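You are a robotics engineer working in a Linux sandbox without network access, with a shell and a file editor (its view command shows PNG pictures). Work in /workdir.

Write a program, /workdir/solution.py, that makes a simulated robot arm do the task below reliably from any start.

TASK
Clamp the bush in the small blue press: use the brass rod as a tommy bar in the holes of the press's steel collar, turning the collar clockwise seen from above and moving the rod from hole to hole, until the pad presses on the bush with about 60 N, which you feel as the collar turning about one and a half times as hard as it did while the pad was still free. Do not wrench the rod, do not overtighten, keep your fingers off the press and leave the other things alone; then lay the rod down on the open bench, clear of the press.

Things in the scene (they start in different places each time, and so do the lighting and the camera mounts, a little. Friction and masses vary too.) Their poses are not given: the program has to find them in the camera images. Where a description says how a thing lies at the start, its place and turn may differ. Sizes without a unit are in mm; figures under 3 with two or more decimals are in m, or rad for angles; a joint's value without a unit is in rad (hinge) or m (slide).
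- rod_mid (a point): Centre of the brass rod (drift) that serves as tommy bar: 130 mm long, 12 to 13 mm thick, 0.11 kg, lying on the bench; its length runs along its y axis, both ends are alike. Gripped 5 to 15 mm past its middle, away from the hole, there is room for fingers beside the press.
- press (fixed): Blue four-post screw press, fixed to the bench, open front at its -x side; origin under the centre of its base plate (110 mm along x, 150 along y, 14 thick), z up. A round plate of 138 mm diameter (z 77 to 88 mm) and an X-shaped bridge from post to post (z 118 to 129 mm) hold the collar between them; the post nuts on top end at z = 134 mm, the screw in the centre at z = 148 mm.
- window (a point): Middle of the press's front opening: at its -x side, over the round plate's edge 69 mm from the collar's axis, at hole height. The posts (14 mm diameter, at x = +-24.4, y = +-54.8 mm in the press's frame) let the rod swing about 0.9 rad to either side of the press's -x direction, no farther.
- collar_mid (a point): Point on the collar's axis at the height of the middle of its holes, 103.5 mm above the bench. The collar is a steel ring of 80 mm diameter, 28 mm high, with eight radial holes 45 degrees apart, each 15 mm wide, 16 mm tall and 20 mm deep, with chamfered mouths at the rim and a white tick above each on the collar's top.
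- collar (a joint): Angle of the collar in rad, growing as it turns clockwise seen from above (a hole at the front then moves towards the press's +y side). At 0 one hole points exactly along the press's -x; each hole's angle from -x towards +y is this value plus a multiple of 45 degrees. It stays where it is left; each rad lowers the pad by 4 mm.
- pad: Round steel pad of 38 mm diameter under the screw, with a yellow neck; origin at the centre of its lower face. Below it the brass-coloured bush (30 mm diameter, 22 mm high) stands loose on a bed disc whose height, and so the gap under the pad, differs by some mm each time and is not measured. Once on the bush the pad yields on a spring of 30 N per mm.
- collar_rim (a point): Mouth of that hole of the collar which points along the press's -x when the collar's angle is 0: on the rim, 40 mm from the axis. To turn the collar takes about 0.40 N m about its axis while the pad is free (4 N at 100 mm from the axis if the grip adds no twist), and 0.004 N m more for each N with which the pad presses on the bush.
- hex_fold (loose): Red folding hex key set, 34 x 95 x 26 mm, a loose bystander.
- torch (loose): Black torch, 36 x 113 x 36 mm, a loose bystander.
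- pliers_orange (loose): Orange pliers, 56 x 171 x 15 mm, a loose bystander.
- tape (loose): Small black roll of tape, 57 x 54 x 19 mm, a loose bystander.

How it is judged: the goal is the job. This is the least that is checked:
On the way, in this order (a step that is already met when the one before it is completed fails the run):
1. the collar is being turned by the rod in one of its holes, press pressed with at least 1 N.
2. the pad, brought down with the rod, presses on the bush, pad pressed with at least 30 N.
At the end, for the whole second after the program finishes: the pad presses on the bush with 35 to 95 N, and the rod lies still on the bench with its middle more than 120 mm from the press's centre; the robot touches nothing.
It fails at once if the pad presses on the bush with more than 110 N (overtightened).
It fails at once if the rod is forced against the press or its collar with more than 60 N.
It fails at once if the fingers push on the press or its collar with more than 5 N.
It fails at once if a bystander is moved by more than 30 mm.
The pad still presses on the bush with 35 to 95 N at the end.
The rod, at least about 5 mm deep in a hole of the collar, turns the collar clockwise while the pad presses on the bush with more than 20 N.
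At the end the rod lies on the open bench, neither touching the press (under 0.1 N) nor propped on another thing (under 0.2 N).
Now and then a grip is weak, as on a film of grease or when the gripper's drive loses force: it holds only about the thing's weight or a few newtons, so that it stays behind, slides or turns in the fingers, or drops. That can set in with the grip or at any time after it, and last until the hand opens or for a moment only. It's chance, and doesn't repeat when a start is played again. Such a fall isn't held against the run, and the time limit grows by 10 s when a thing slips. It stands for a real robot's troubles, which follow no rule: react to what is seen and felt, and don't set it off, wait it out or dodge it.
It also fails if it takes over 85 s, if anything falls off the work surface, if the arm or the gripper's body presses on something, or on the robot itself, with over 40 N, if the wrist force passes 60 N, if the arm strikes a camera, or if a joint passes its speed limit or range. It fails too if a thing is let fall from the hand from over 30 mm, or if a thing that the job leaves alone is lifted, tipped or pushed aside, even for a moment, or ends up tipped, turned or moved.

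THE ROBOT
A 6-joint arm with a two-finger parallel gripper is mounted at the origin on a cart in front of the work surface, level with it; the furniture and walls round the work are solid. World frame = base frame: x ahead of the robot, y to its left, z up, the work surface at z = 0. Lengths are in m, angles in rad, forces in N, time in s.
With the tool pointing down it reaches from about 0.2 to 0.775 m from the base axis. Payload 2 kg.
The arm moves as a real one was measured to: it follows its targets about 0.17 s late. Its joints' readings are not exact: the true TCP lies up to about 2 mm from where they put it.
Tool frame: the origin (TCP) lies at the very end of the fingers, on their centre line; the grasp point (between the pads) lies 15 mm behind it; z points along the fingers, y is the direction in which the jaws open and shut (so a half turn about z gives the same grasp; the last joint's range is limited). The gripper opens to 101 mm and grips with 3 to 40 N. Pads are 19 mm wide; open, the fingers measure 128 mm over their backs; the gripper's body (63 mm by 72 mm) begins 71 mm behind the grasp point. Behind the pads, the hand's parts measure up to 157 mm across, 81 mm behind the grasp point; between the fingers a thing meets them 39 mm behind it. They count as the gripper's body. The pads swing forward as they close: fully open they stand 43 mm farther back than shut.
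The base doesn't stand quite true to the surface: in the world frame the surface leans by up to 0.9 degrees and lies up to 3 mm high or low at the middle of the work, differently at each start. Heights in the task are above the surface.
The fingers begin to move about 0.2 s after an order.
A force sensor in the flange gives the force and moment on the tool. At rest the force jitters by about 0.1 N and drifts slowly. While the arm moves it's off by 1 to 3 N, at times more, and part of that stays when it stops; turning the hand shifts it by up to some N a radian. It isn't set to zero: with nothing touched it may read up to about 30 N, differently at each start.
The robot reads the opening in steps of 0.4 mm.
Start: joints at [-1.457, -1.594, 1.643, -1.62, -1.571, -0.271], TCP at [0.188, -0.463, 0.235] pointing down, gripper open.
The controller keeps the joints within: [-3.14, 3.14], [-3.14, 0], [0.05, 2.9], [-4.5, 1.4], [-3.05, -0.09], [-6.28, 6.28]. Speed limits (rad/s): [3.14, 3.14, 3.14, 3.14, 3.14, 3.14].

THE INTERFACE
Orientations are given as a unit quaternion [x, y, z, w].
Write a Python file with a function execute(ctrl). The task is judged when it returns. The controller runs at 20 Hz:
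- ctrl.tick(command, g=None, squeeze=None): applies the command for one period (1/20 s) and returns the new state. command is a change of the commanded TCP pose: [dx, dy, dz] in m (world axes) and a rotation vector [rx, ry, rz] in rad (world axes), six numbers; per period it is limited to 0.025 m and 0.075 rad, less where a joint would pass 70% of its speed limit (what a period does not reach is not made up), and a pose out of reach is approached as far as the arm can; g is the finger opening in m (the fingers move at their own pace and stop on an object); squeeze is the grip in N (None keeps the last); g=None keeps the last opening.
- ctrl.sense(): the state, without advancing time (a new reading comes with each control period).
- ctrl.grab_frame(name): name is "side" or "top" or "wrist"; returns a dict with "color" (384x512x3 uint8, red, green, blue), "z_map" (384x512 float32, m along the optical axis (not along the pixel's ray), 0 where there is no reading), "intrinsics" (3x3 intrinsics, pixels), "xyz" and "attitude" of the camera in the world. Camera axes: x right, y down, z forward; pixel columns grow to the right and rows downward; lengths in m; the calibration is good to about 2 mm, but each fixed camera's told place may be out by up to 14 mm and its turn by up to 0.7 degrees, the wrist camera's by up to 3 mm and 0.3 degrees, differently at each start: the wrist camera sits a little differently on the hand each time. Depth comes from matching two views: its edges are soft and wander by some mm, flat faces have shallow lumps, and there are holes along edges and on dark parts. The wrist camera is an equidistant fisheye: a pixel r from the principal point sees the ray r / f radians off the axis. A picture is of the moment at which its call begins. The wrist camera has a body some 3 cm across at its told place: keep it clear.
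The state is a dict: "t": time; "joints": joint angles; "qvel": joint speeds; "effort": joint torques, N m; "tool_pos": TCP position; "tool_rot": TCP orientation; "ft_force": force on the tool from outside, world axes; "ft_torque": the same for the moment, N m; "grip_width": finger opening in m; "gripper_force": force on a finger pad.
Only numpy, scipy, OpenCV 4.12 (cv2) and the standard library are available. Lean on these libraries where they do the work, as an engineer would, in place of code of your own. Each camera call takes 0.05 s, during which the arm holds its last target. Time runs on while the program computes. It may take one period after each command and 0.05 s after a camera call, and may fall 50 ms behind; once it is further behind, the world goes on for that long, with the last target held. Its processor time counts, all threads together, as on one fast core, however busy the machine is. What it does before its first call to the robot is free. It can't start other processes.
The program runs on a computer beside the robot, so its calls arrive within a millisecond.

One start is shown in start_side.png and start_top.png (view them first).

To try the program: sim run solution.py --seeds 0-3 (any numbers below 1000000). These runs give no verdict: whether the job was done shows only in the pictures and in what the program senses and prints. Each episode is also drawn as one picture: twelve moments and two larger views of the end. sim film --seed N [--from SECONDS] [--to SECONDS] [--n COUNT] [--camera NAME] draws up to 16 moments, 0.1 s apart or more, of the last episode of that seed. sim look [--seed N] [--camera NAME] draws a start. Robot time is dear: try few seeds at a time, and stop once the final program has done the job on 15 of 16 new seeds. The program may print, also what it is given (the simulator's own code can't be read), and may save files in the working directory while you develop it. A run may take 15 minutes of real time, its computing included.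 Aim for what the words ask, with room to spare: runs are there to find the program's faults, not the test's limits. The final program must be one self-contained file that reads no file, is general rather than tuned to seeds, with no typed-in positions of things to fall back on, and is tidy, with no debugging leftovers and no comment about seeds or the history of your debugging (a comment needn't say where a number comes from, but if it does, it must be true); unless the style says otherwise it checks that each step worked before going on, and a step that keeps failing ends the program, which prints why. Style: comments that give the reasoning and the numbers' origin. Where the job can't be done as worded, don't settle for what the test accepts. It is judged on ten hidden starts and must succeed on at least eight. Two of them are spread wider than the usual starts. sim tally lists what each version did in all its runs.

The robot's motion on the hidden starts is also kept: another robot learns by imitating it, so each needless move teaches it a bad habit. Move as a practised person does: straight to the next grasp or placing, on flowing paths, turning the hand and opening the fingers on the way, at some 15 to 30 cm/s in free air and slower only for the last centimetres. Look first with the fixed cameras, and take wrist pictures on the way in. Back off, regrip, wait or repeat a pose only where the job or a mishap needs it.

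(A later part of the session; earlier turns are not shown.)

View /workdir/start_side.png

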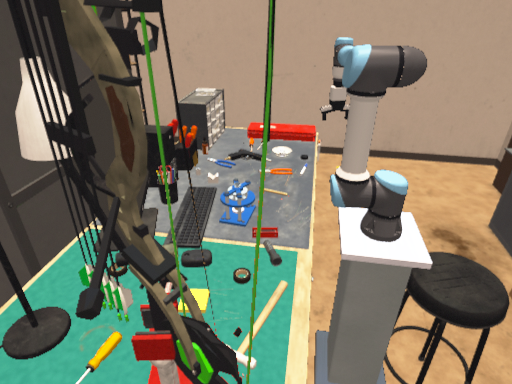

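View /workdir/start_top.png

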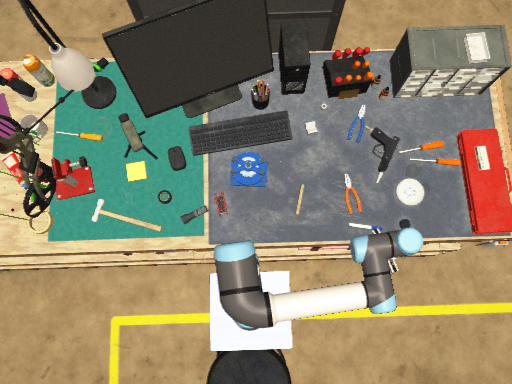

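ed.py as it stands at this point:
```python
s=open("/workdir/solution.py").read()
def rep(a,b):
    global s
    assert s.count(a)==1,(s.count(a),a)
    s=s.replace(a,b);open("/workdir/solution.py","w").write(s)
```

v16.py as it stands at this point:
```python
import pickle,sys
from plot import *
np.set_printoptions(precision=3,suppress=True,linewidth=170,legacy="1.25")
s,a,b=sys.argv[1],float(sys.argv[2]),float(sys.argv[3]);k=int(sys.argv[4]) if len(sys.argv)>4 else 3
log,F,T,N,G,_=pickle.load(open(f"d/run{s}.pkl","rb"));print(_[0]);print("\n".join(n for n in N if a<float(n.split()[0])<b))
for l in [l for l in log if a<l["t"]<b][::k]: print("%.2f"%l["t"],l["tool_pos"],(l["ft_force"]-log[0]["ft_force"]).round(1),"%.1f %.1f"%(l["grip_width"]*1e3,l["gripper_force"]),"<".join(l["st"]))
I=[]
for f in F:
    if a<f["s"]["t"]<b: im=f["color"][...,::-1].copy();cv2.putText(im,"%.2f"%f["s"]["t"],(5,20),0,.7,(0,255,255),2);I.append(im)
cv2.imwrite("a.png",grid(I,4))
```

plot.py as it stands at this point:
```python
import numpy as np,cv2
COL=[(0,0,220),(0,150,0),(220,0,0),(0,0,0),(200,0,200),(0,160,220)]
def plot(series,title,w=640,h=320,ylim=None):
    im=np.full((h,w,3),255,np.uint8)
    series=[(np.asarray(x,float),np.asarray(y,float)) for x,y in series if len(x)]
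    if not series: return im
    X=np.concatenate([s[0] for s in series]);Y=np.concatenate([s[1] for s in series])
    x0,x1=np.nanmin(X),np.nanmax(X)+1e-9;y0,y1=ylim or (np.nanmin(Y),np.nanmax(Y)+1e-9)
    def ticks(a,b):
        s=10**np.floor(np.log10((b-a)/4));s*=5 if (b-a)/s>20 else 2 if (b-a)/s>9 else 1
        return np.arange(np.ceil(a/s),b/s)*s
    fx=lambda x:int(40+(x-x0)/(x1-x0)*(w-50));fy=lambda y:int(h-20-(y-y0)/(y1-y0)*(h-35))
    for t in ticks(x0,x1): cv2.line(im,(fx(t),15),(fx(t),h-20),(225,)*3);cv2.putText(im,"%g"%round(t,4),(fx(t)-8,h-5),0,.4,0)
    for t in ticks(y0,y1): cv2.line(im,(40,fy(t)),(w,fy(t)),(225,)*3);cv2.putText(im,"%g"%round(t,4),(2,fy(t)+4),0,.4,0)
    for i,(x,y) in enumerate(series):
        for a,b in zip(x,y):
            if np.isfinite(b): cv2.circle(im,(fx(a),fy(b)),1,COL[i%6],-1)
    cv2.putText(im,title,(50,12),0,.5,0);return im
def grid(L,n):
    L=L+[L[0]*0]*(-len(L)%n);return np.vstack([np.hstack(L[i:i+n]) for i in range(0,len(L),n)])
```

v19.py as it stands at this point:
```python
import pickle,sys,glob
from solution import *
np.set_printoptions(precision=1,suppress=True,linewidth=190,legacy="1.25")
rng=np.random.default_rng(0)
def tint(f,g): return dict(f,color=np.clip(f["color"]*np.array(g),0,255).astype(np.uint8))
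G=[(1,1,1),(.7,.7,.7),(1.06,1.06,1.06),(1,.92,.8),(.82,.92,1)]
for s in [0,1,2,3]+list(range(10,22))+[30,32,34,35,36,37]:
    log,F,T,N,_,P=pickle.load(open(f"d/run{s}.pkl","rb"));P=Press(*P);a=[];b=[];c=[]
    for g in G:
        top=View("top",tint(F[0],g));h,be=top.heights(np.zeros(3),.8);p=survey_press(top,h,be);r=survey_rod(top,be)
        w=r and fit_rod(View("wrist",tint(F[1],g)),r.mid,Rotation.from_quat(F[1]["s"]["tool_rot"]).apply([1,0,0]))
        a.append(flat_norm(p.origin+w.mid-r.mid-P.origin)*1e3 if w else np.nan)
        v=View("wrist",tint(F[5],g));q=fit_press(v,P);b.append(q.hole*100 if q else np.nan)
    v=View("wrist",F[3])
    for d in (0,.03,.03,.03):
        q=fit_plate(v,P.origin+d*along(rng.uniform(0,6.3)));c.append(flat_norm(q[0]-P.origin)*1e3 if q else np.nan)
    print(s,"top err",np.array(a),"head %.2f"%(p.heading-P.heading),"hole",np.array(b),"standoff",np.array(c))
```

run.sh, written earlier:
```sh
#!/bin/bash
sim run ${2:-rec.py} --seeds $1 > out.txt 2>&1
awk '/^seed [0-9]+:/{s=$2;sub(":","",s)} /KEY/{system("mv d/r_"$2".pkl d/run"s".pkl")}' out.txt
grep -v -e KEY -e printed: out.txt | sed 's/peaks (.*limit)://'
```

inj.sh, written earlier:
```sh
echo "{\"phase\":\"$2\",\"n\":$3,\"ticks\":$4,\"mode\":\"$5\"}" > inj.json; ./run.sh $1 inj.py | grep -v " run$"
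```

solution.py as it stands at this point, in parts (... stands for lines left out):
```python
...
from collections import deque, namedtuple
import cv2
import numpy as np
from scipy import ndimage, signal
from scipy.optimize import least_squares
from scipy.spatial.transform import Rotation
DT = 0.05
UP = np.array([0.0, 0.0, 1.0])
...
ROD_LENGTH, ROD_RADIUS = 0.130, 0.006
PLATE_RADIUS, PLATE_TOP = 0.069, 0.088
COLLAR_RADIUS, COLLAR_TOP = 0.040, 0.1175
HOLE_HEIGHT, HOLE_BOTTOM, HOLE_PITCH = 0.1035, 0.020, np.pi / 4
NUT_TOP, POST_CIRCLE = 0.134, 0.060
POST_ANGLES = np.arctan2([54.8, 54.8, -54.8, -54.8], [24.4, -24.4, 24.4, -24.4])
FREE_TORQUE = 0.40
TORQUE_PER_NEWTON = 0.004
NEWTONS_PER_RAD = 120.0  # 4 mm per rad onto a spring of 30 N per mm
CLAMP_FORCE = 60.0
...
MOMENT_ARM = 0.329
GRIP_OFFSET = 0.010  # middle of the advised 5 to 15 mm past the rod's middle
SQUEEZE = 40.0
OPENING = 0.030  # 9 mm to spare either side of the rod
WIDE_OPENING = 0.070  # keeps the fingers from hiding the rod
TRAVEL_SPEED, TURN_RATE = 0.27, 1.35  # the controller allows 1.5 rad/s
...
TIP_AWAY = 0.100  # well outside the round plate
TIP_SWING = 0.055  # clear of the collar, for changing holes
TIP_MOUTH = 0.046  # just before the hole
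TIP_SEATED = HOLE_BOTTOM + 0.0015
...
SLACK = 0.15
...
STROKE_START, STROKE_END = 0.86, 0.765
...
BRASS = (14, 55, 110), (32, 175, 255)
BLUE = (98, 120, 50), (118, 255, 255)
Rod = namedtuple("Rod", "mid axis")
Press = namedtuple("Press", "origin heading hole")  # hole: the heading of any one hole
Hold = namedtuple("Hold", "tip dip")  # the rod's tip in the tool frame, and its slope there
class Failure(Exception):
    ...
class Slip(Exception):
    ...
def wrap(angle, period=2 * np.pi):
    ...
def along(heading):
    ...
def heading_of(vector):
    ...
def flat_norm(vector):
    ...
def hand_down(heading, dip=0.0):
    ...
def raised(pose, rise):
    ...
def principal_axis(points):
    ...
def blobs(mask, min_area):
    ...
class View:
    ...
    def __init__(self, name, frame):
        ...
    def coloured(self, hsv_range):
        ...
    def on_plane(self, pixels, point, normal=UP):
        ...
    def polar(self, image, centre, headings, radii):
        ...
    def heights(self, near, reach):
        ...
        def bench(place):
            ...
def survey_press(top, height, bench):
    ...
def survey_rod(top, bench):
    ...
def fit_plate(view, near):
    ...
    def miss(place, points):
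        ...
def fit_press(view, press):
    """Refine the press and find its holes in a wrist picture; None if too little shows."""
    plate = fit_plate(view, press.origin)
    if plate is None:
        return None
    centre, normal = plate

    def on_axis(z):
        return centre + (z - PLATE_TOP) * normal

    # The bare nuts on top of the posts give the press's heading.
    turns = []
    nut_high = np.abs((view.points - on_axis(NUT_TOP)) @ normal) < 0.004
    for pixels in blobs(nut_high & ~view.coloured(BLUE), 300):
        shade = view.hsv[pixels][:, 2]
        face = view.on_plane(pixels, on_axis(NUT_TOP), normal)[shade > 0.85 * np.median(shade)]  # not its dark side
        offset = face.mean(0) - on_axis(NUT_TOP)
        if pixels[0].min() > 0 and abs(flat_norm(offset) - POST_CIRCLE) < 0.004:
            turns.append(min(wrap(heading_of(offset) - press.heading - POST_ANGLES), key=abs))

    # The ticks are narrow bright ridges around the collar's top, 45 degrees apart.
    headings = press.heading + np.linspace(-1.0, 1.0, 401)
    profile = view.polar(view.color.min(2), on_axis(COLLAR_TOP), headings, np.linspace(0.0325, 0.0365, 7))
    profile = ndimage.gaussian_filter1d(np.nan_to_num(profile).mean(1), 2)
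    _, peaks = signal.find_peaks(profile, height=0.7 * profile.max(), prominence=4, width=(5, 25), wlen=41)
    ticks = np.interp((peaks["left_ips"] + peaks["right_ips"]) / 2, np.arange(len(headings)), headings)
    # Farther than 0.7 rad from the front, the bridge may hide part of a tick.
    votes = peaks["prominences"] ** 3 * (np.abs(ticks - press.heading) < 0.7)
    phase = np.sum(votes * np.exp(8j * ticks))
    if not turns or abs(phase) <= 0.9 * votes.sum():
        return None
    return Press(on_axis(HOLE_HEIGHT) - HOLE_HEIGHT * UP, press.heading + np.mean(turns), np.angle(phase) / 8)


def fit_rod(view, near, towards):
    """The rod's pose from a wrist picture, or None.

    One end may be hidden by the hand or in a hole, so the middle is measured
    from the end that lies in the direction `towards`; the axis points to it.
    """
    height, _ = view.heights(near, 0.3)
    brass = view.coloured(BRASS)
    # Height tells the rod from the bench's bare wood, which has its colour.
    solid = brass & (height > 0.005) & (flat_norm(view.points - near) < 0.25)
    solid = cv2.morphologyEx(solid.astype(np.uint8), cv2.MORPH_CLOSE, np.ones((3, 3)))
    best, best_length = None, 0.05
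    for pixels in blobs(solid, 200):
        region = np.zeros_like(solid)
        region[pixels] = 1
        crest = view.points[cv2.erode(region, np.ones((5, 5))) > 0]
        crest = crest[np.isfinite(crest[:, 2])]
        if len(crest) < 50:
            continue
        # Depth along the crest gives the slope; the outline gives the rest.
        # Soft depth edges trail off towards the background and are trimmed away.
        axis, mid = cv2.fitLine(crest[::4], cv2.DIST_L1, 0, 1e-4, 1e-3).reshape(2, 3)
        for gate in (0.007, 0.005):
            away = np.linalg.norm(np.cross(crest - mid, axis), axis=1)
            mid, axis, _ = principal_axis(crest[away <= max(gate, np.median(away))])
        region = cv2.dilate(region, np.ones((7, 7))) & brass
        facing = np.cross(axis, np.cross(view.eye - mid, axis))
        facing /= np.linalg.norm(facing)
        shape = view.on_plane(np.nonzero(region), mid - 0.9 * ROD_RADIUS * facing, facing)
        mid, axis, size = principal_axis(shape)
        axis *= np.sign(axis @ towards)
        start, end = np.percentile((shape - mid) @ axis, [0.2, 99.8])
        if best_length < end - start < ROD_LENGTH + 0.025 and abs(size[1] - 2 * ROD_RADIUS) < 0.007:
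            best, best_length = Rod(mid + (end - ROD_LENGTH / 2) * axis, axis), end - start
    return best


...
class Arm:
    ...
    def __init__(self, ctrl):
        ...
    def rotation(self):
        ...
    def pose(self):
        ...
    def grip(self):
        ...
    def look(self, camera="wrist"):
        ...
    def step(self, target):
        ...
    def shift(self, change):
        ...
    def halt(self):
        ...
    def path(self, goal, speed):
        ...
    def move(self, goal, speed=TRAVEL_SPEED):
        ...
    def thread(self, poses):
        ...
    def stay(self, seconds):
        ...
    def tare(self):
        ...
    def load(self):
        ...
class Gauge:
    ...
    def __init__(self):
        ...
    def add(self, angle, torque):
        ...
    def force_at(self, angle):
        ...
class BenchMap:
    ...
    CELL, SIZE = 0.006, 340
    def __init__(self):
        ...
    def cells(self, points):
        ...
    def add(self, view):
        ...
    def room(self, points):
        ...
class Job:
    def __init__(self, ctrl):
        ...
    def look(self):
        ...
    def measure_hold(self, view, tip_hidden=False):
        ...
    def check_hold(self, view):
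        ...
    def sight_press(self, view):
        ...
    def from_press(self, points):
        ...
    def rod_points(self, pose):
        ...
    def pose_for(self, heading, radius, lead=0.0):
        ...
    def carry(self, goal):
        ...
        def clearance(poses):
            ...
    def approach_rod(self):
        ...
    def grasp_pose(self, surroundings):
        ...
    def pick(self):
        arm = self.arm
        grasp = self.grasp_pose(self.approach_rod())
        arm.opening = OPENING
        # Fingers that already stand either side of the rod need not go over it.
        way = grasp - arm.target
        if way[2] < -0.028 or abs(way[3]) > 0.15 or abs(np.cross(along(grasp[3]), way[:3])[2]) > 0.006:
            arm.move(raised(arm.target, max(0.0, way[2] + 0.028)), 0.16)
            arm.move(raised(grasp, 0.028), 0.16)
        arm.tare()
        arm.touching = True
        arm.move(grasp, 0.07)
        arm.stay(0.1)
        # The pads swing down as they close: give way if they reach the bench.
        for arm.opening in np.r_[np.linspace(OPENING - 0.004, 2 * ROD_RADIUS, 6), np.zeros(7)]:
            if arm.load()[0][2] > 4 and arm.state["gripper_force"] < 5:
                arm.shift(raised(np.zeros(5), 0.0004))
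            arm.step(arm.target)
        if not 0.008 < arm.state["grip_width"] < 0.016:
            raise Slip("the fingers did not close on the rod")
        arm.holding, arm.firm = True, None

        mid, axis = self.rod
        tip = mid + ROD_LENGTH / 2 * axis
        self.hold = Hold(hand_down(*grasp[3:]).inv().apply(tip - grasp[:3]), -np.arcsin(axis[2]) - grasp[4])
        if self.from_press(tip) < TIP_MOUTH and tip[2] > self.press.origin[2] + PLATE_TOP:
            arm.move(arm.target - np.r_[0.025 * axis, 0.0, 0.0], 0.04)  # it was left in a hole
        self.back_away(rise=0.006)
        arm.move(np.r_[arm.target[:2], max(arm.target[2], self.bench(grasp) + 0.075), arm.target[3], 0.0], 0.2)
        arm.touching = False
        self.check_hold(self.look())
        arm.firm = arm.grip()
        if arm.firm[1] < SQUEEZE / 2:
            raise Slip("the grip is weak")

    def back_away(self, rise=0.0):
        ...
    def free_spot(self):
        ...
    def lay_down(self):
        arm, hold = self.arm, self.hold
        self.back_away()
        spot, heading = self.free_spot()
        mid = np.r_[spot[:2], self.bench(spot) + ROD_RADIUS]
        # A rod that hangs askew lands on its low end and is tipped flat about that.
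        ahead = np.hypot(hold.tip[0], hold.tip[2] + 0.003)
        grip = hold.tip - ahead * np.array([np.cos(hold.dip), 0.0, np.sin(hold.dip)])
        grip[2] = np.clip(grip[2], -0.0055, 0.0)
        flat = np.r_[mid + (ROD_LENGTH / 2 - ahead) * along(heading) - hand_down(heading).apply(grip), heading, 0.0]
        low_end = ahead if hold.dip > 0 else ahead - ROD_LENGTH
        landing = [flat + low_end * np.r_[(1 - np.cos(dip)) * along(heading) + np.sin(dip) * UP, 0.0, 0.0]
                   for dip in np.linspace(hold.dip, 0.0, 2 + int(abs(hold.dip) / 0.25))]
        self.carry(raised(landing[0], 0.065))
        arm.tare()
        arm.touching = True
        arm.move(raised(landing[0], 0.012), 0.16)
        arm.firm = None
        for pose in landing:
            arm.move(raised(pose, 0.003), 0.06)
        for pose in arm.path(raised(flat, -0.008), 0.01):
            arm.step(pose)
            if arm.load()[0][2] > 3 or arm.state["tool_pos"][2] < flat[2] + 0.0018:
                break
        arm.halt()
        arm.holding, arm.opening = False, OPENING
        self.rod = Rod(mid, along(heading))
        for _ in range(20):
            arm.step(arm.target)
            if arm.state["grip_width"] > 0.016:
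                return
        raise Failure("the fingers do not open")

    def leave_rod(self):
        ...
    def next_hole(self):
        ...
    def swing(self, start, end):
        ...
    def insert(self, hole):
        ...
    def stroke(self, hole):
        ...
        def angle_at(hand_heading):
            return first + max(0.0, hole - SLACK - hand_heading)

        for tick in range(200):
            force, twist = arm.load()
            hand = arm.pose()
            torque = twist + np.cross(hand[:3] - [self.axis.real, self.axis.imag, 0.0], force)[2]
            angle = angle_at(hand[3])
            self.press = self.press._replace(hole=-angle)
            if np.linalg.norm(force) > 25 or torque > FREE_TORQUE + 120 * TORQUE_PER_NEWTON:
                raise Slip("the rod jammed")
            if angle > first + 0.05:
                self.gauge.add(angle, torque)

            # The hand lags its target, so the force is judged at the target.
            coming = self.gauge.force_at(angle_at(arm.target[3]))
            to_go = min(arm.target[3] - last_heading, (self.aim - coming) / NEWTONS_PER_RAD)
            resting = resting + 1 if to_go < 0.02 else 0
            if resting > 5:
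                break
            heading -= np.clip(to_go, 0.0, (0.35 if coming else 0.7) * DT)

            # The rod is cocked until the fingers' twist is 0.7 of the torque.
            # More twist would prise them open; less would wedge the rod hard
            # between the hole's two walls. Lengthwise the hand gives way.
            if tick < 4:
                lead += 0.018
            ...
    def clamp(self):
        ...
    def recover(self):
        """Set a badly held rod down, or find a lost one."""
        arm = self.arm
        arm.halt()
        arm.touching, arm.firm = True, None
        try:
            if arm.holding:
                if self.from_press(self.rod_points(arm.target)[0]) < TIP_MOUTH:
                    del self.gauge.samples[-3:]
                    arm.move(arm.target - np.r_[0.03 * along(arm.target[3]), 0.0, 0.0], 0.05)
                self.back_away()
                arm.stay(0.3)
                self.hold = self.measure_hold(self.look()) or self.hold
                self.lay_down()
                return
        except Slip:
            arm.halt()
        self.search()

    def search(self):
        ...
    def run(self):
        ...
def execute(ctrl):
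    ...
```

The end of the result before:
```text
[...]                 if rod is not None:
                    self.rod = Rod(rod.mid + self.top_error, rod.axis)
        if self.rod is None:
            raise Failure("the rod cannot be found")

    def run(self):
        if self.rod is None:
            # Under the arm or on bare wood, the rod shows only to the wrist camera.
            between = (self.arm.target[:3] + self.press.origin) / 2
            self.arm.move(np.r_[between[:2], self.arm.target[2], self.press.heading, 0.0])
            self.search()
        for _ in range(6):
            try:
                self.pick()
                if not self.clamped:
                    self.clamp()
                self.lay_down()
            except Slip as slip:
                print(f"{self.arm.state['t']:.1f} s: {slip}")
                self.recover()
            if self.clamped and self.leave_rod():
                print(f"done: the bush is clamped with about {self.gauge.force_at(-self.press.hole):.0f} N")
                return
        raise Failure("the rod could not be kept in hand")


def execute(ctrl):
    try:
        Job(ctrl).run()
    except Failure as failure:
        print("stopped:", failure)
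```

```bash
cd /workdir; python3 - <<'E'
from ed import rep
rep('''        for arm.opening in np.r_[np.linspace(OPENING - 0.004, 2 * ROD_RADIUS, 6), np.zeros(7)]:
            if arm.load()[0][2] > 4 and arm.state["gripper_force"] < 5:
''','''        # Once on the rod they press it down with some 10 N, which is harmless.
        for opening in np.r_[np.linspace(OPENING - 0.004, 2 * ROD_RADIUS, 6), np.zeros(7)]:
            arm.opening = opening
            if arm.load()[0][2] > (4 if arm.state["grip_width"] > 0.0135 else 15):
''')
rep('''            if angle > first + 0.05:
                self.gauge.add(angle, torque)
''','''            if torque > FREE_TORQUE / 2 and angle > first + 0.05:
                self.gauge.add(angle, torque)
            elif angle > first + 0.15:
                raise Slip("the rod does not bear on the collar")
''')
rep('''            if np.linalg.norm(force) > 25 or torque > FREE_TORQUE + 120 * TORQUE_PER_NEWTON:
''','''            # Even the last of the clamping takes only about 11 N at the hand.
            if np.linalg.norm(force) > 25 or torque > 2 * FREE_TORQUE:
''')
rep('''            heading -= np.clip(to_go, 0.0, (0.35 if coming else 0.7) * DT)
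''','''            heading -= np.clip(to_go, 0.0, (0.35 if coming else 0.7) * DT)  # half speed once the pad is down
''')
rep('''            if tick < 4:
''','''            if tick < 4:  # take up the play before the load comes on
''')
rep('''                    del self.gauge.samples[-3:]
''','''                    del self.gauge.samples[-3:]  # felt while the grip was giving way
''')
E
cat > inj2.py <<'E'
import sys;sys.path.insert(0,"/workdir")
import solution as S
S.survey_rod=lambda *a:None
execute=S.execute
E
sim run inj2.py --seeds 1 | grep -v drawn; bash inj.sh 38 stroke 75 8 open; sim run solution.py --seeds 100-115 | sed 's/peaks (.*limit)://' | grep -v printed
```

```text
seed 1: ran (21.15 s)
  peaks (forces smoothed over 0.04 s; joint_speed as a share of its limit): {'wrist_N': 10.84, 'joint_speed': 0.55}
  printed:
    done: the bush is clamped with about 60 N
1 run
seed 38: ran (30.6 s)
   {'wrist_N': 10.69, 'joint_speed': 0.53}
    3.8 s: the rod has left the fingers
    inject {'phase': 'stroke', 'n': 75, 'ticks': 8, 'mode': 'open'} 17.25
    17.5 s: the rod has moved in the fingers
    done: the bush is clamped with about 58 N
seed 38 drawn, picture: /workdir/pics/film_46_38.png
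seed 100: ran (19.3 s)
   {'wrist_N': 10.83, 'joint_speed': 0.54}
    done: the bush is clamped with about 58 N
seed 101: ran (11.9 s)
   {'wrist_N': 8.37, 'joint_speed': 0.37}
    stopped: the collar's holes cannot be made out
seed 102: ran (18.7 s)
   {'wrist_N': 29.01, 'joint_speed': 0.54}
    done: the bush is clamped with about 57 N
seed 103: ran (20.25 s)
   {'wrist_N': 10.53, 'joint_speed': 0.53}
    done: the bush is clamped with about 59 N
seed 104: ran (23.4 s)
   {'wrist_N': 10.51, 'joint_speed': 0.53}
    3.8 s: the rod has left the fingers
    done: the bush is clamped with about 58 N
seed 105: ran (19.85 s)
   {'wrist_N': 11.1, 'joint_speed': 0.55}
    done: the bush is clamped with about 57 N
seed 106: ran (19.5 s)
   {'wrist_N': 11.02, 'joint_speed': 0.53}
    done: the bush is clamped with about 60 N
seed 107: ran (19.05 s)
   {'wrist_N': 11.31, 'joint_speed': 0.55}
    done: the bush is clamped with about 57 N
seed 108: ran (19.8 s)
   {'wrist_N': 10.58, 'joint_speed': 0.54}
    done: the bush is clamped with about 60 N
seed 109: ran (18.6 s)
   {'wrist_N': 11.18, 'joint_speed': 0.55}
    done: the bush is clamped with about 59 N
seed 110: ran (23.25 s)
   {'wrist_N': 10.54, 'joint_speed': 0.54}
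    3.8 s: the rod has left the fingers
    done: the bush is clamped with about 57 N
seed 111: ran (18.65 s)
   {'wrist_N': 10.94, 'joint_speed': 0.56}
    done: the bush is clamped with about 59 N
seed 112: ran (19.7 s)
   {'wrist_N': 11.53, 'joint_speed': 0.55}
    done: the bush is clamped with about 60 N
seed 113: ran (24.65 s)
   {'wrist_N': 11.98, 'joint_speed': 0.52}
    3.7 s: the rod has left the fingers
    done: the bush is clamped with about 58 N
seed 114: ran (19.1 s)
   {'wrist_N': 10.91, 'joint_speed': 0.55}
    done: the bush is clamped with about 58 N
seed 115: ran (18.75 s)
   {'wrist_N': 17.74, 'joint_speed': 0.53}
    done: the bush is clamped with about 57 N
seed 100 drawn, picture: /workdir/pics/film_62_100.png
seed 101 drawn, picture: /workdir/pics/film_62_101.png
seed 102 drawn, picture: /workdir/pics/film_62_102.png
seed 103 drawn, picture: /workdir/pics/film_62_103.png
seed 104 drawn, picture: /workdir/pics/film_62_104.png
seed 105 drawn, picture: /workdir/pics/film_62_105.png
seed 106 drawn, picture: /workdir/pics/film_62_106.png
seed 107 drawn, picture: /workdir/pics/film_62_107.png
seed 108 drawn, picture: /workdir/pics/film_62_108.png
seed 109 drawn, picture: /workdir/pics/film_62_109.png
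seed 110 drawn, picture: /workdir/pics/film_62_110.png
seed 111 drawn, picture: /workdir/pics/film_62_111.png
seed 112 drawn, picture: /workdir/pics/film_62_112.png
seed 113 drawn, picture: /workdir/pics/film_62_113.png
seed 114 drawn, picture: /workdir/pics/film_62_114.png
seed 115 drawn, picture: /workdir/pics/film_62_115.png
16 run
```

```bash
cd /workdir; python3 v16.py 38 2.8 4.0 1; ./run.sh 101,102,104,110 | grep -v drawn; python3 v16.py 102 2.6 3.9 1 | cut -c1-70; python3 v16.py 101 5 12 100
```

View /workdir/a.png

```text
[ 0.576 -0.007  0.001]

2.85 [ 0.497 -0.322  0.012] [-0.  -0.1  0. ] 30.0 0.0 pick
2.90 [ 0.497 -0.322  0.01 ] [-0.2  0.3 -0.1] 30.0 0.0 pick
2.95 [ 0.497 -0.322  0.008] [ 0.2  0.4 -0.2] 30.0 0.0 pick
3.00 [ 0.497 -0.322  0.007] [ 0.2  0.2 -0.3] 26.2 0.0 pick
3.05 [ 0.497 -0.322  0.006] [0.2 0.1 0.1] 23.2 0.0 pick
3.10 [ 0.497 -0.322  0.006] [0.3 0.2 0.1] 20.6 0.0 pick
3.15 [ 0.497 -0.322  0.005] [0.2 0.3 0.2] 17.6 0.0 pick
3.20 [ 0.497 -0.322  0.005] [ 0.  -0.1  0.2] 15.0 0.0 pick
3.25 [ 0.498 -0.322  0.005] [ 0.3 -0.1  1.2] 12.4 7.9 pick
3.30 [ 0.498 -0.322  0.006] [-0.3  0.5  5.9] 10.9 35.5 pick
3.35 [ 0.498 -0.322  0.006] [-0.5  0.7  6.1] 10.9 35.6 pick
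3.40 [ 0.498 -0.322  0.005] [-0.   0.4  4.8] 10.9 35.5 pick
3.45 [ 0.498 -0.322  0.005] [ 0.6 -0.2  1.5] 12.0 16.2 move<pick
3.50 [ 0.497 -0.322  0.005] [ 0.2 -0.  -1.1] 12.4 13.4 move<pick
3.55 [ 0.497 -0.322  0.006] [-0.1  0.2 -1.3] 12.4 13.0 move<pick
3.60 [ 0.497 -0.322  0.008] [ 0.2 -0.  -1.7] 12.4 12.7 move<pick
3.65 [ 0.497 -0.322  0.011] [ 0.5  0.1 -1.7] 12.4 12.2 move<pick
3.70 [ 0.497 -0.322  0.016] [ 0.5 -0.1 -1.7] 12.4 11.1 move<pick
3.75 [ 0.497 -0.322  0.022] [ 0.5  0.1 -1.8] 12.0 10.8 move<pick
3.80 [ 0.497 -0.322  0.029] [ 0.6 -0.3 -0.7] 4.9 0.0 move<pick
3.85 [ 0.498 -0.322  0.037] [-0.2 -0.4  0.7] 0.0 0.0 move<search<recover
3.90 [ 0.498 -0.322  0.042] [ 0.1 -0.4  3. ] 0.0 0.0 move<search<recover
3.95 [ 0.498 -0.322  0.042] [ 0.3 -0.2  0.4] -0.0 0.0 move<search<recover
seed 101: ran (15.45 s)
   {'wrist_N': 8.52, 'joint_speed': 0.37}
    4.2 s: the rod has moved in the fingers
    stopped: the collar's holes cannot be made out
seed 102: ran (18.7 s)
   {'wrist_N': 29.01, 'joint_speed': 0.54}
    done: the bush is clamped with about 57 N
seed 104: ran (19.7 s)
   {'wrist_N': 10.78, 'joint_speed': 0.53}
    done: the bush is clamped with about 62 N
seed 110: ran (22.8 s)
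   {'wrist_N': 10.67, 'joint_speed': 0.54}
    4.2 s: the rod has moved in the fingers
    done: the bush is clamped with about 57 N
4 run
[ 0.559 -0.055 -0.005]
3.75 hold (array([74.4, -1. , -4. ]), 0.007) 
2.65 [ 0.491 -0.376  0.011] [ 0.2 -1.   0.4] 30.0 0.0 stay<pick
2.70 [ 0.491 -0.376  0.007] [ 0.1 -0.6 -0.1] 30.0 0.0 stay<pick
2.75 [ 0.491 -0.376  0.004] [ 0.1 -0.6 -0.3] 30.0 0.0 pick
2.80 [ 0.491 -0.376  0.001] [ 0.1 -0.9 -0.1] 30.0 0.0 pick
2.85 [ 0.491 -0.376 -0.002] [-0.1 -0.8 -0.1] 30.0 0.0 pick
2.90 [ 0.491 -0.376 -0.003] [-0.1 -0.7  0.1] 30.0 0.0 pick
2.95 [ 0.491 -0.376 -0.005] [-0.3 -0.7  0.2] 26.2 0.0 pick
3.00 [ 0.491 -0.376 -0.005] [ 0.3 -0.9  0.6] 23.2 0.0 pick
3.05 [ 0.491 -0.376 -0.006] [-0.1 -0.8  0.7] 20.6 0.0 pick
3.10 [ 0.491 -0.376 -0.006] [-0.1 -0.8  0.4] 17.6 0.0 pick
3.15 [ 0.491 -0.375 -0.006] [-3.3  7.9 12.9] 15.4 6.6 pick
3.20 [ 0.491 -0.374 -0.006] [-5.7 17.  21.5] 12.8 10.5 pick
3.25 [ 0.491 -0.375 -0.005] [-3.1 11.6 16.3] 11.2 36.1 pick
3.30 [ 0.491 -0.375 -0.005] [-1.3  9.3 11.1] 11.2 35.1 pick
3.35 [ 0.491 -0.375 -0.005] [0.8 5.1 4.7] 11.2 34.2 pick
3.40 [ 0.491 -0.375 -0.005] [ 0.5 -0.4 -0.7] 10.9 34.7 move<pick
3.45 [ 0.491 -0.376 -0.005] [ 0.4 -0.6 -1.4] 10.9 34.7 move<pick
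3.50 [ 0.491 -0.376 -0.004] [ 0.2 -0.1 -1.5] 10.9 34.7 move<pick
3.55 [ 0.491 -0.376 -0.002] [ 0.  -0.4 -2. ] 10.9 34.7 move<pick
3.60 [ 0.491 -0.376  0.001] [ 0.4 -0.4 -2. ] 10.9 34.7 move<pick
3.65 [ 0.491 -0.376  0.005] [ 0.1 -0.1 -2.6] 10.9 34.7 move<pick
3.70 [ 0.491 -0.376  0.011] [-0.2 -0.6 -1.9] 10.9 34.7 move<pick
3.75 [ 0.491 -0.376  0.019] [ 0.2 -0.1 -1.3] 10.9 34.7 move<pick
3.85 [ 0.491 -0.376  0.034] [ 0.6 -1.   0. ] 10.9 34.7 move<carry<clam
[ 0.551 -0.007 -0.   ]
7.45 hold (array([75.1, -0.2, -5.1]), -0.006) 
8.40 hold (array([75.1, -0.3, -5.1]), -0.005) 
9.10 hold (array([75.1, -0.2, -5. ]), -0.003) 
9.10   press d=[ 5.1  0.1 -1.8] dhead=0.056 dhole=0.000 hole=0.551 ecc=(-0+0.2j)
9.60 hold (array([74.5, -0.3, -5.1]), -0.006) 
9.60   press d=[ 0.1 -0.5  0.1] dhead=-0.002 dhole=0.002 hole=0.555 ecc=(-0.7+0.5j)
5.05 [ 0.522 -0.225  0.07 ] [-1.2 -1.8 -0.4] 9.8 42.0 move<lay_down<recover
10.30 [ 0.463 -0.07   0.098] [-2.1 -7.8 -0.9] 10.9 34.9 insert<clamp
Traceback (most recent call last):
  File "/workdir/v16.py", line 10, in <module>
    cv2.imwrite("a.png",grid(I,4))
                        ~~~~^^^^^
  File "/workdir/plot.py", line 20, in grid
    L=L+[L[0]*0]*(-len(L)%n);return np.vstack([np.hstack(L[i:i+n]) for i in range(0,len(L),n)])
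         ~^^^
IndexError: list index out of range
```

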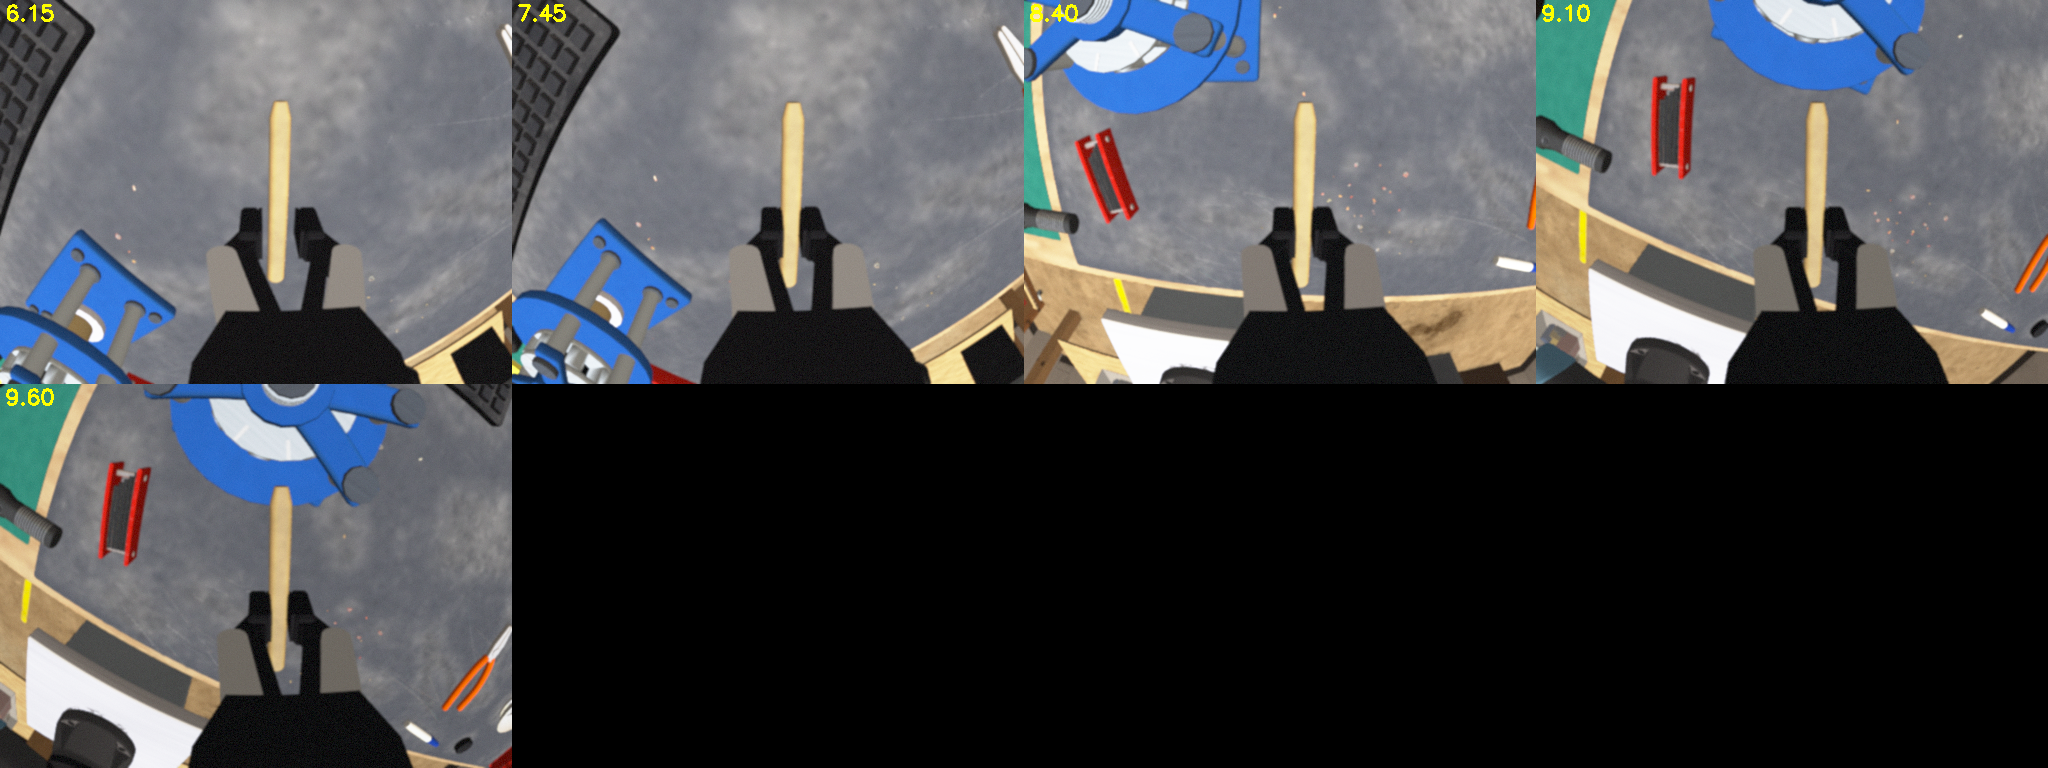

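```bash
cd /workdir; cat > v20.py <<'E'
import pickle,sys
from solution import *
from plot import *
np.set_printoptions(precision=3,suppress=True,linewidth=170,legacy="1.25")
LOC={}
def tr(fr,ev,arg):
    if ev=="return" and fr.f_code.co_name=="fit_press": LOC.clear();LOC.update(fr.f_locals)
log,F,T,N,G,P=pickle.load(open("d/run101.pkl","rb"));P=Press(*P);L=[];I=[]
for f in F[-6:-1]:
    v=View("wrist",f);sys.setprofile(tr);q=fit_press(v,P);sys.setprofile(None)
    print(q and q.hole,LOC["turns"],LOC["ticks"],LOC["peaks"]["prominences"],LOC["peaks"]["widths"])
    L.append(plot([(LOC["headings"],v.polar(v.color[...,c],LOC["on_axis"](COLLAR_TOP),LOC["headings"],np.linspace(.032,.037,9)).mean(1)) for c in range(3)],"",w=400,h=400,ylim=(215,256)));I.append(cv2.resize(f["color"][:130,180:380,::-1],None,fx=2,fy=2))
cv2.imwrite("a.png",np.vstack([grid(L,5),grid(I,5)]))
E
python3 v20.py
```

View /workdir/a.png

```text
-0.17092457808993008 [0.0016530401542085293] [-0.177  0.624] [17.316 14.672] [12.902 12.433]
-0.16877473706619528 [0.0008185801981310803, -0.0007378426782755909] [-0.172  0.621] [19.509 17.031] [12.921 12.926]
None [0.002087288788357622, 0.0004837293336628079] [-0.669  0.119  0.512  0.892] [13.841 13.264  6.7   16.468] [13.479 13.126 20.19   8.959]
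None [0.005305175253575545, 0.0010286745659566776] [-0.671  0.123  0.511  0.901] [14.318 13.043  6.217 17.011] [14.291 12.024 18.813  9.288]
None [0.004776194507823739, 0.0008583596932805193] [-0.66   0.127  0.514  0.905] [15.235 14.62   6.887 19.084] [11.632 11.79  19.298  9.557]
```

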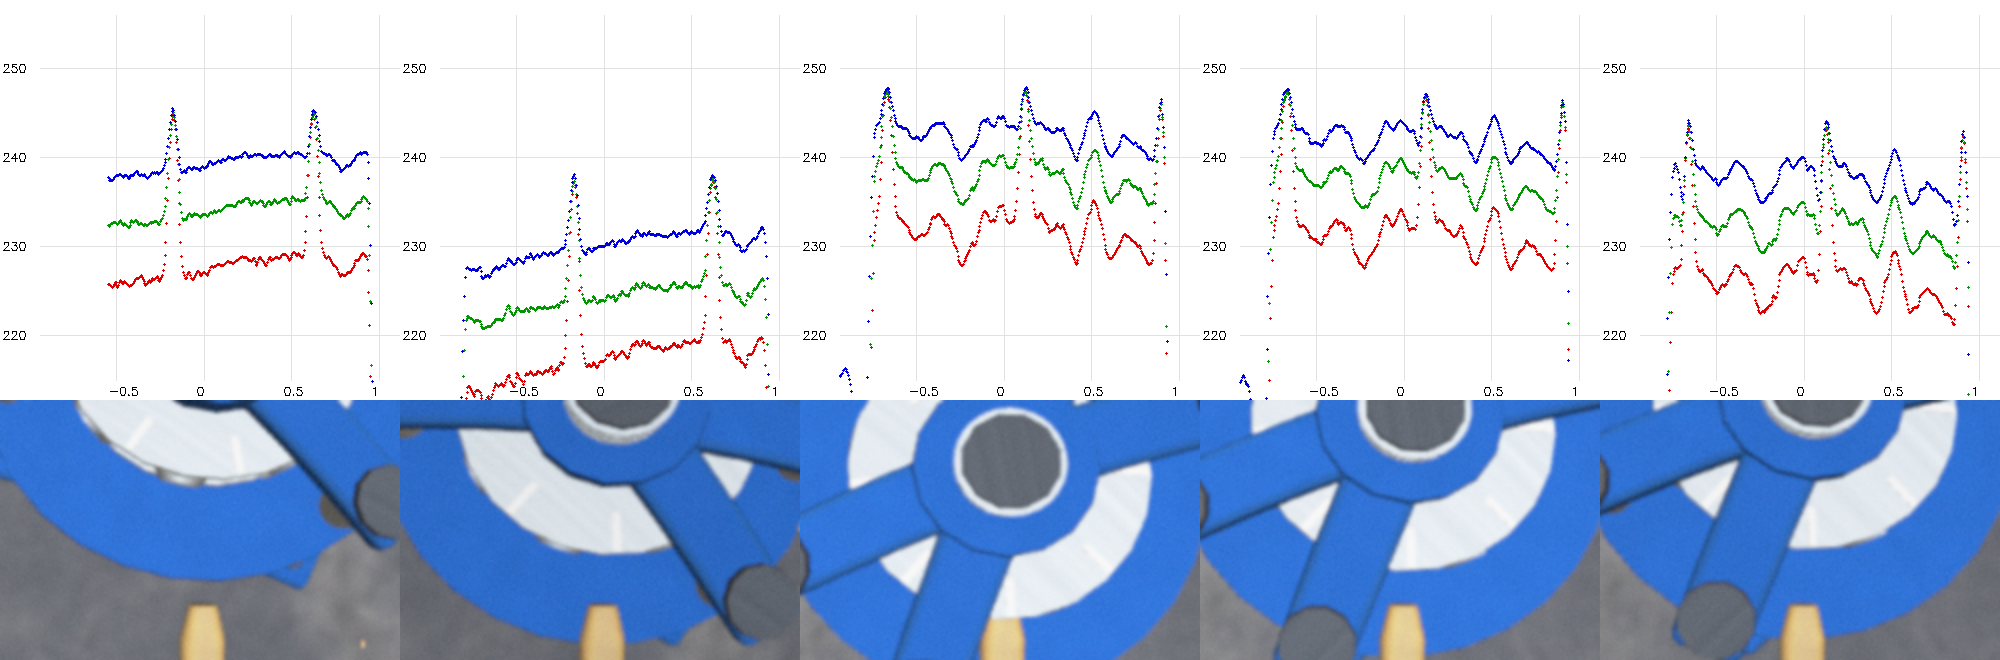

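```bash
cd /workdir; python3 - <<'E'
import ed
from ed import rep
def between(a,b): s=ed.s;i=s.index(a);return s[i:s.index(b,i)]
rep(between("    # Farther than 0.7 rad","def fit_rod"),'''    # Farther than 0.7 rad from the front, the bridge may hide part of a tick.
    whole = np.abs(ticks - press.heading) < 0.7
    if not turns or not whole.any():
        return None
    # Brush marks on the steel make fainter ridges: only those in step with the boldest count.
    boldest = ticks[np.argmax(whole * (peaks["peak_heights"] + peaks["prominences"]))]
    out_of_step = wrap(ticks[whole] - boldest, HOLE_PITCH)
    hole = boldest + out_of_step[np.abs(out_of_step) < 0.04].mean()
    return Press(on_axis(HOLE_HEIGHT) - HOLE_HEIGHT * UP, press.heading + np.mean(turns), hole)


''')
rep("prominence=4,","prominence=3,")
rep(between("        # The pads swing down","            arm.step(arm.target)\n        if not 0.008"),'''        # The pads swing down as they close, so they close gently and the hand gives way
        # if they reach the bench. Once on the rod they press it down with a harmless 10 N.
        for opening in np.r_[0.024, 0.020, np.linspace(0.018, 2 * ROD_RADIUS, 5), np.zeros(6)]:
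            arm.opening = opening
            force, _ = arm.load()
            if force[2] > (4 if arm.state["grip_width"] > 0.0135 else 15):
                arm.shift(0.0004 * force / np.linalg.norm(force))
''')
E
python3 v20.py | cut -c1-22; python3 v19.py | sed 's/.*hole//; s/standoff.*//' | xargs
sim run solution.py --seeds 101,102,200-215 | sed 's/peaks (.*limit)://' | grep -v printed
```

```text
-0.16908236214565017 [
-0.1679632065134762 [0
0.11870255068689996 [0
0.12271893015077423 [0
0.12677195175655148 [0
[-49.3 -49.3 -49.3 29.2 -49.3] [19.7 19.8 19.8 19.8 19.8] [-62.7 -62.7 15.9 15.8 15.8] [53.7 53.6 53.6 53.7 53.6] [-31.7 -31.7 -31.7 -31.7 -31.7] [ 8. 8.1 8. 8. -70.5] [ 61.6 61.6 -16.9 61.6 61.6] [-33.4 -33.4 -33.4 45.1 45.1] [29.4 29.4 29.4 29.4 29.4] [26. 26.1 26. 26.1 26. ] [-37.4 -37.4 41.1 41.1 -37.4] [-37.3 -37.3 -37.3 -37.3 -37.3] [-53.5 -53.5 -53.5 25. -53.5] [-56.9 -56.9 -56.9 -56.8 -56.9] [-38.7 -38.8 -38.8 -38.7 -38.9] [49.1 49.1 49.1 49.1 49.1] [ 39.9 39.8 -38.8 39.8 40.1] [-42.6 -42.6 -42.6 -42.6 -42.6] [32.1 32.1 32.1 32.1 32.1] [14. 14. 14. 14.1 14.1] [-28.9 -28.9 -28.9 -28.9 -28.9] [-8.5 -8.5 -8.5 -8.5 -8.5]
seed 101: ran (18.9 s)
   {'wrist_N': 10.71, 'joint_speed': 0.54}
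    done: the bush is clamped with about 57 N
seed 102: stopped at 3.15 s: the program stopped with an error, or used up its computing time (3.15 s)
   {'wrist_N': 9.3, 'joint_speed': 0.16}
    Traceback (most recent call last):
      File "/workdir/solution.py", line 945, in execute
        Job(ctrl).run()
        ~~~~~~~~~~~~~^^
      File "/workdir/solution.py", line 930, in run
        self.pick()
        ~~~~~~~~~^^
      File "/workdir/solution.py", line 675, in pick
        arm.shift(0.0004 * force / np.linalg.norm(force))
        ~~~~~~~~~^^^^^^^^^^^^^^^^^^^^^^^^^^^^^^^^^^^^^^^^
      File "/workdir/solution.py", line 379, in shift
        self.target = self.target + change
                      ~~~~~~~~~~~~^~~~~~~~
    ValueError: operands could not be broadcast together with shapes (5,) (3,) 
seed 200: ran (20.5 s)
   {'wrist_N': 11.09, 'joint_speed': 0.57}
    done: the bush is clamped with about 58 N
seed 201: ran (19.95 s)
   {'wrist_N': 10.73, 'joint_speed': 0.53}
    done: the bush is clamped with about 58 N
seed 202: ran (19.55 s)
   {'wrist_N': 10.5, 'joint_speed': 0.54}
    done: the bush is clamped with about 58 N
seed 203: ran (3.4 s)
   {'wrist_N': 1.01, 'joint_speed': 0.19}
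    stopped: the rod lies too close to the press to be gripped
seed 204: ran (23.75 s)
   {'wrist_N': 10.76, 'joint_speed': 0.54}
    3.6 s: the rod has left the fingers
    done: the bush is clamped with about 59 N
seed 205: ran (18.4 s)
   {'wrist_N': 11.16, 'joint_speed': 0.54}
    done: the bush is clamped with about 60 N
seed 206: ran (18.85 s)
   {'wrist_N': 11.41, 'joint_speed': 0.53}
    done: the bush is clamped with about 58 N
seed 207: ran (23.4 s)
   {'wrist_N': 11.56, 'joint_speed': 0.53}
    3.8 s: the rod has moved in the fingers
    done: the bush is clamped with about 59 N
seed 208: ran (26.6 s)
   {'wrist_N': 11.05, 'joint_speed': 0.56}
    3.8 s: the rod has left the fingers
    7.7 s: the rod has left the fingers
    done: the bush is clamped with about 58 N
seed 209: ran (22.75 s)
   {'wrist_N': 10.97, 'joint_speed': 0.57}
    3.4 s: the rod has left the fingers
    done: the bush is clamped with about 59 N
seed 210: ran (22.05 s)
   {'wrist_N': 11.24, 'joint_speed': 0.55}
    done: the bush is clamped with about 59 N
seed 211: ran (18.8 s)
   {'wrist_N': 11.35, 'joint_speed': 0.53}
    done: the bush is clamped with about 59 N
seed 212: ran (18.55 s)
   {'wrist_N': 11.11, 'joint_speed': 0.56}
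    done: the bush is clamped with about 58 N
seed 213: ran (19.55 s)
   {'wrist_N': 11.12, 'joint_speed': 0.55}
    done: the bush is clamped with about 59 N
seed 214: ran (19.45 s)
   {'wrist_N': 11.21, 'joint_speed': 0.55}
    done: the bush is clamped with about 58 N
seed 215: ran (18.25 s)
   {'wrist_N': 10.88, 'joint_speed': 0.54}
    done: the bush is clamped with about 57 N
seed 101 drawn, picture: /workdir/pics/film_84_101.png
seed 102 drawn, picture: /workdir/pics/film_84_102.png
seed 200 drawn, picture: /workdir/pics/film_84_200.png
seed 201 drawn, picture: /workdir/pics/film_84_201.png
seed 202 drawn, picture: /workdir/pics/film_84_202.png
seed 203 drawn, picture: /workdir/pics/film_84_203.png
seed 204 drawn, picture: /workdir/pics/film_84_204.png
seed 205 drawn, picture: /workdir/pics/film_84_205.png
seed 206 drawn, picture: /workdir/pics/film_84_206.png
seed 207 drawn, picture: /workdir/pics/film_84_207.png
seed 208 drawn, picture: /workdir/pics/film_84_208.png
seed 209 drawn, picture: /workdir/pics/film_84_209.png
seed 210 drawn, picture: /workdir/pics/film_84_210.png
seed 211 drawn, picture: /workdir/pics/film_84_211.png
seed 212 drawn, picture: /workdir/pics/film_84_212.png
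seed 213 drawn, picture: /workdir/pics/film_84_213.png
seed 214 drawn, picture: /workdir/pics/film_84_214.png
seed 215 drawn, picture: /workdir/pics/film_84_215.png
18 run
```

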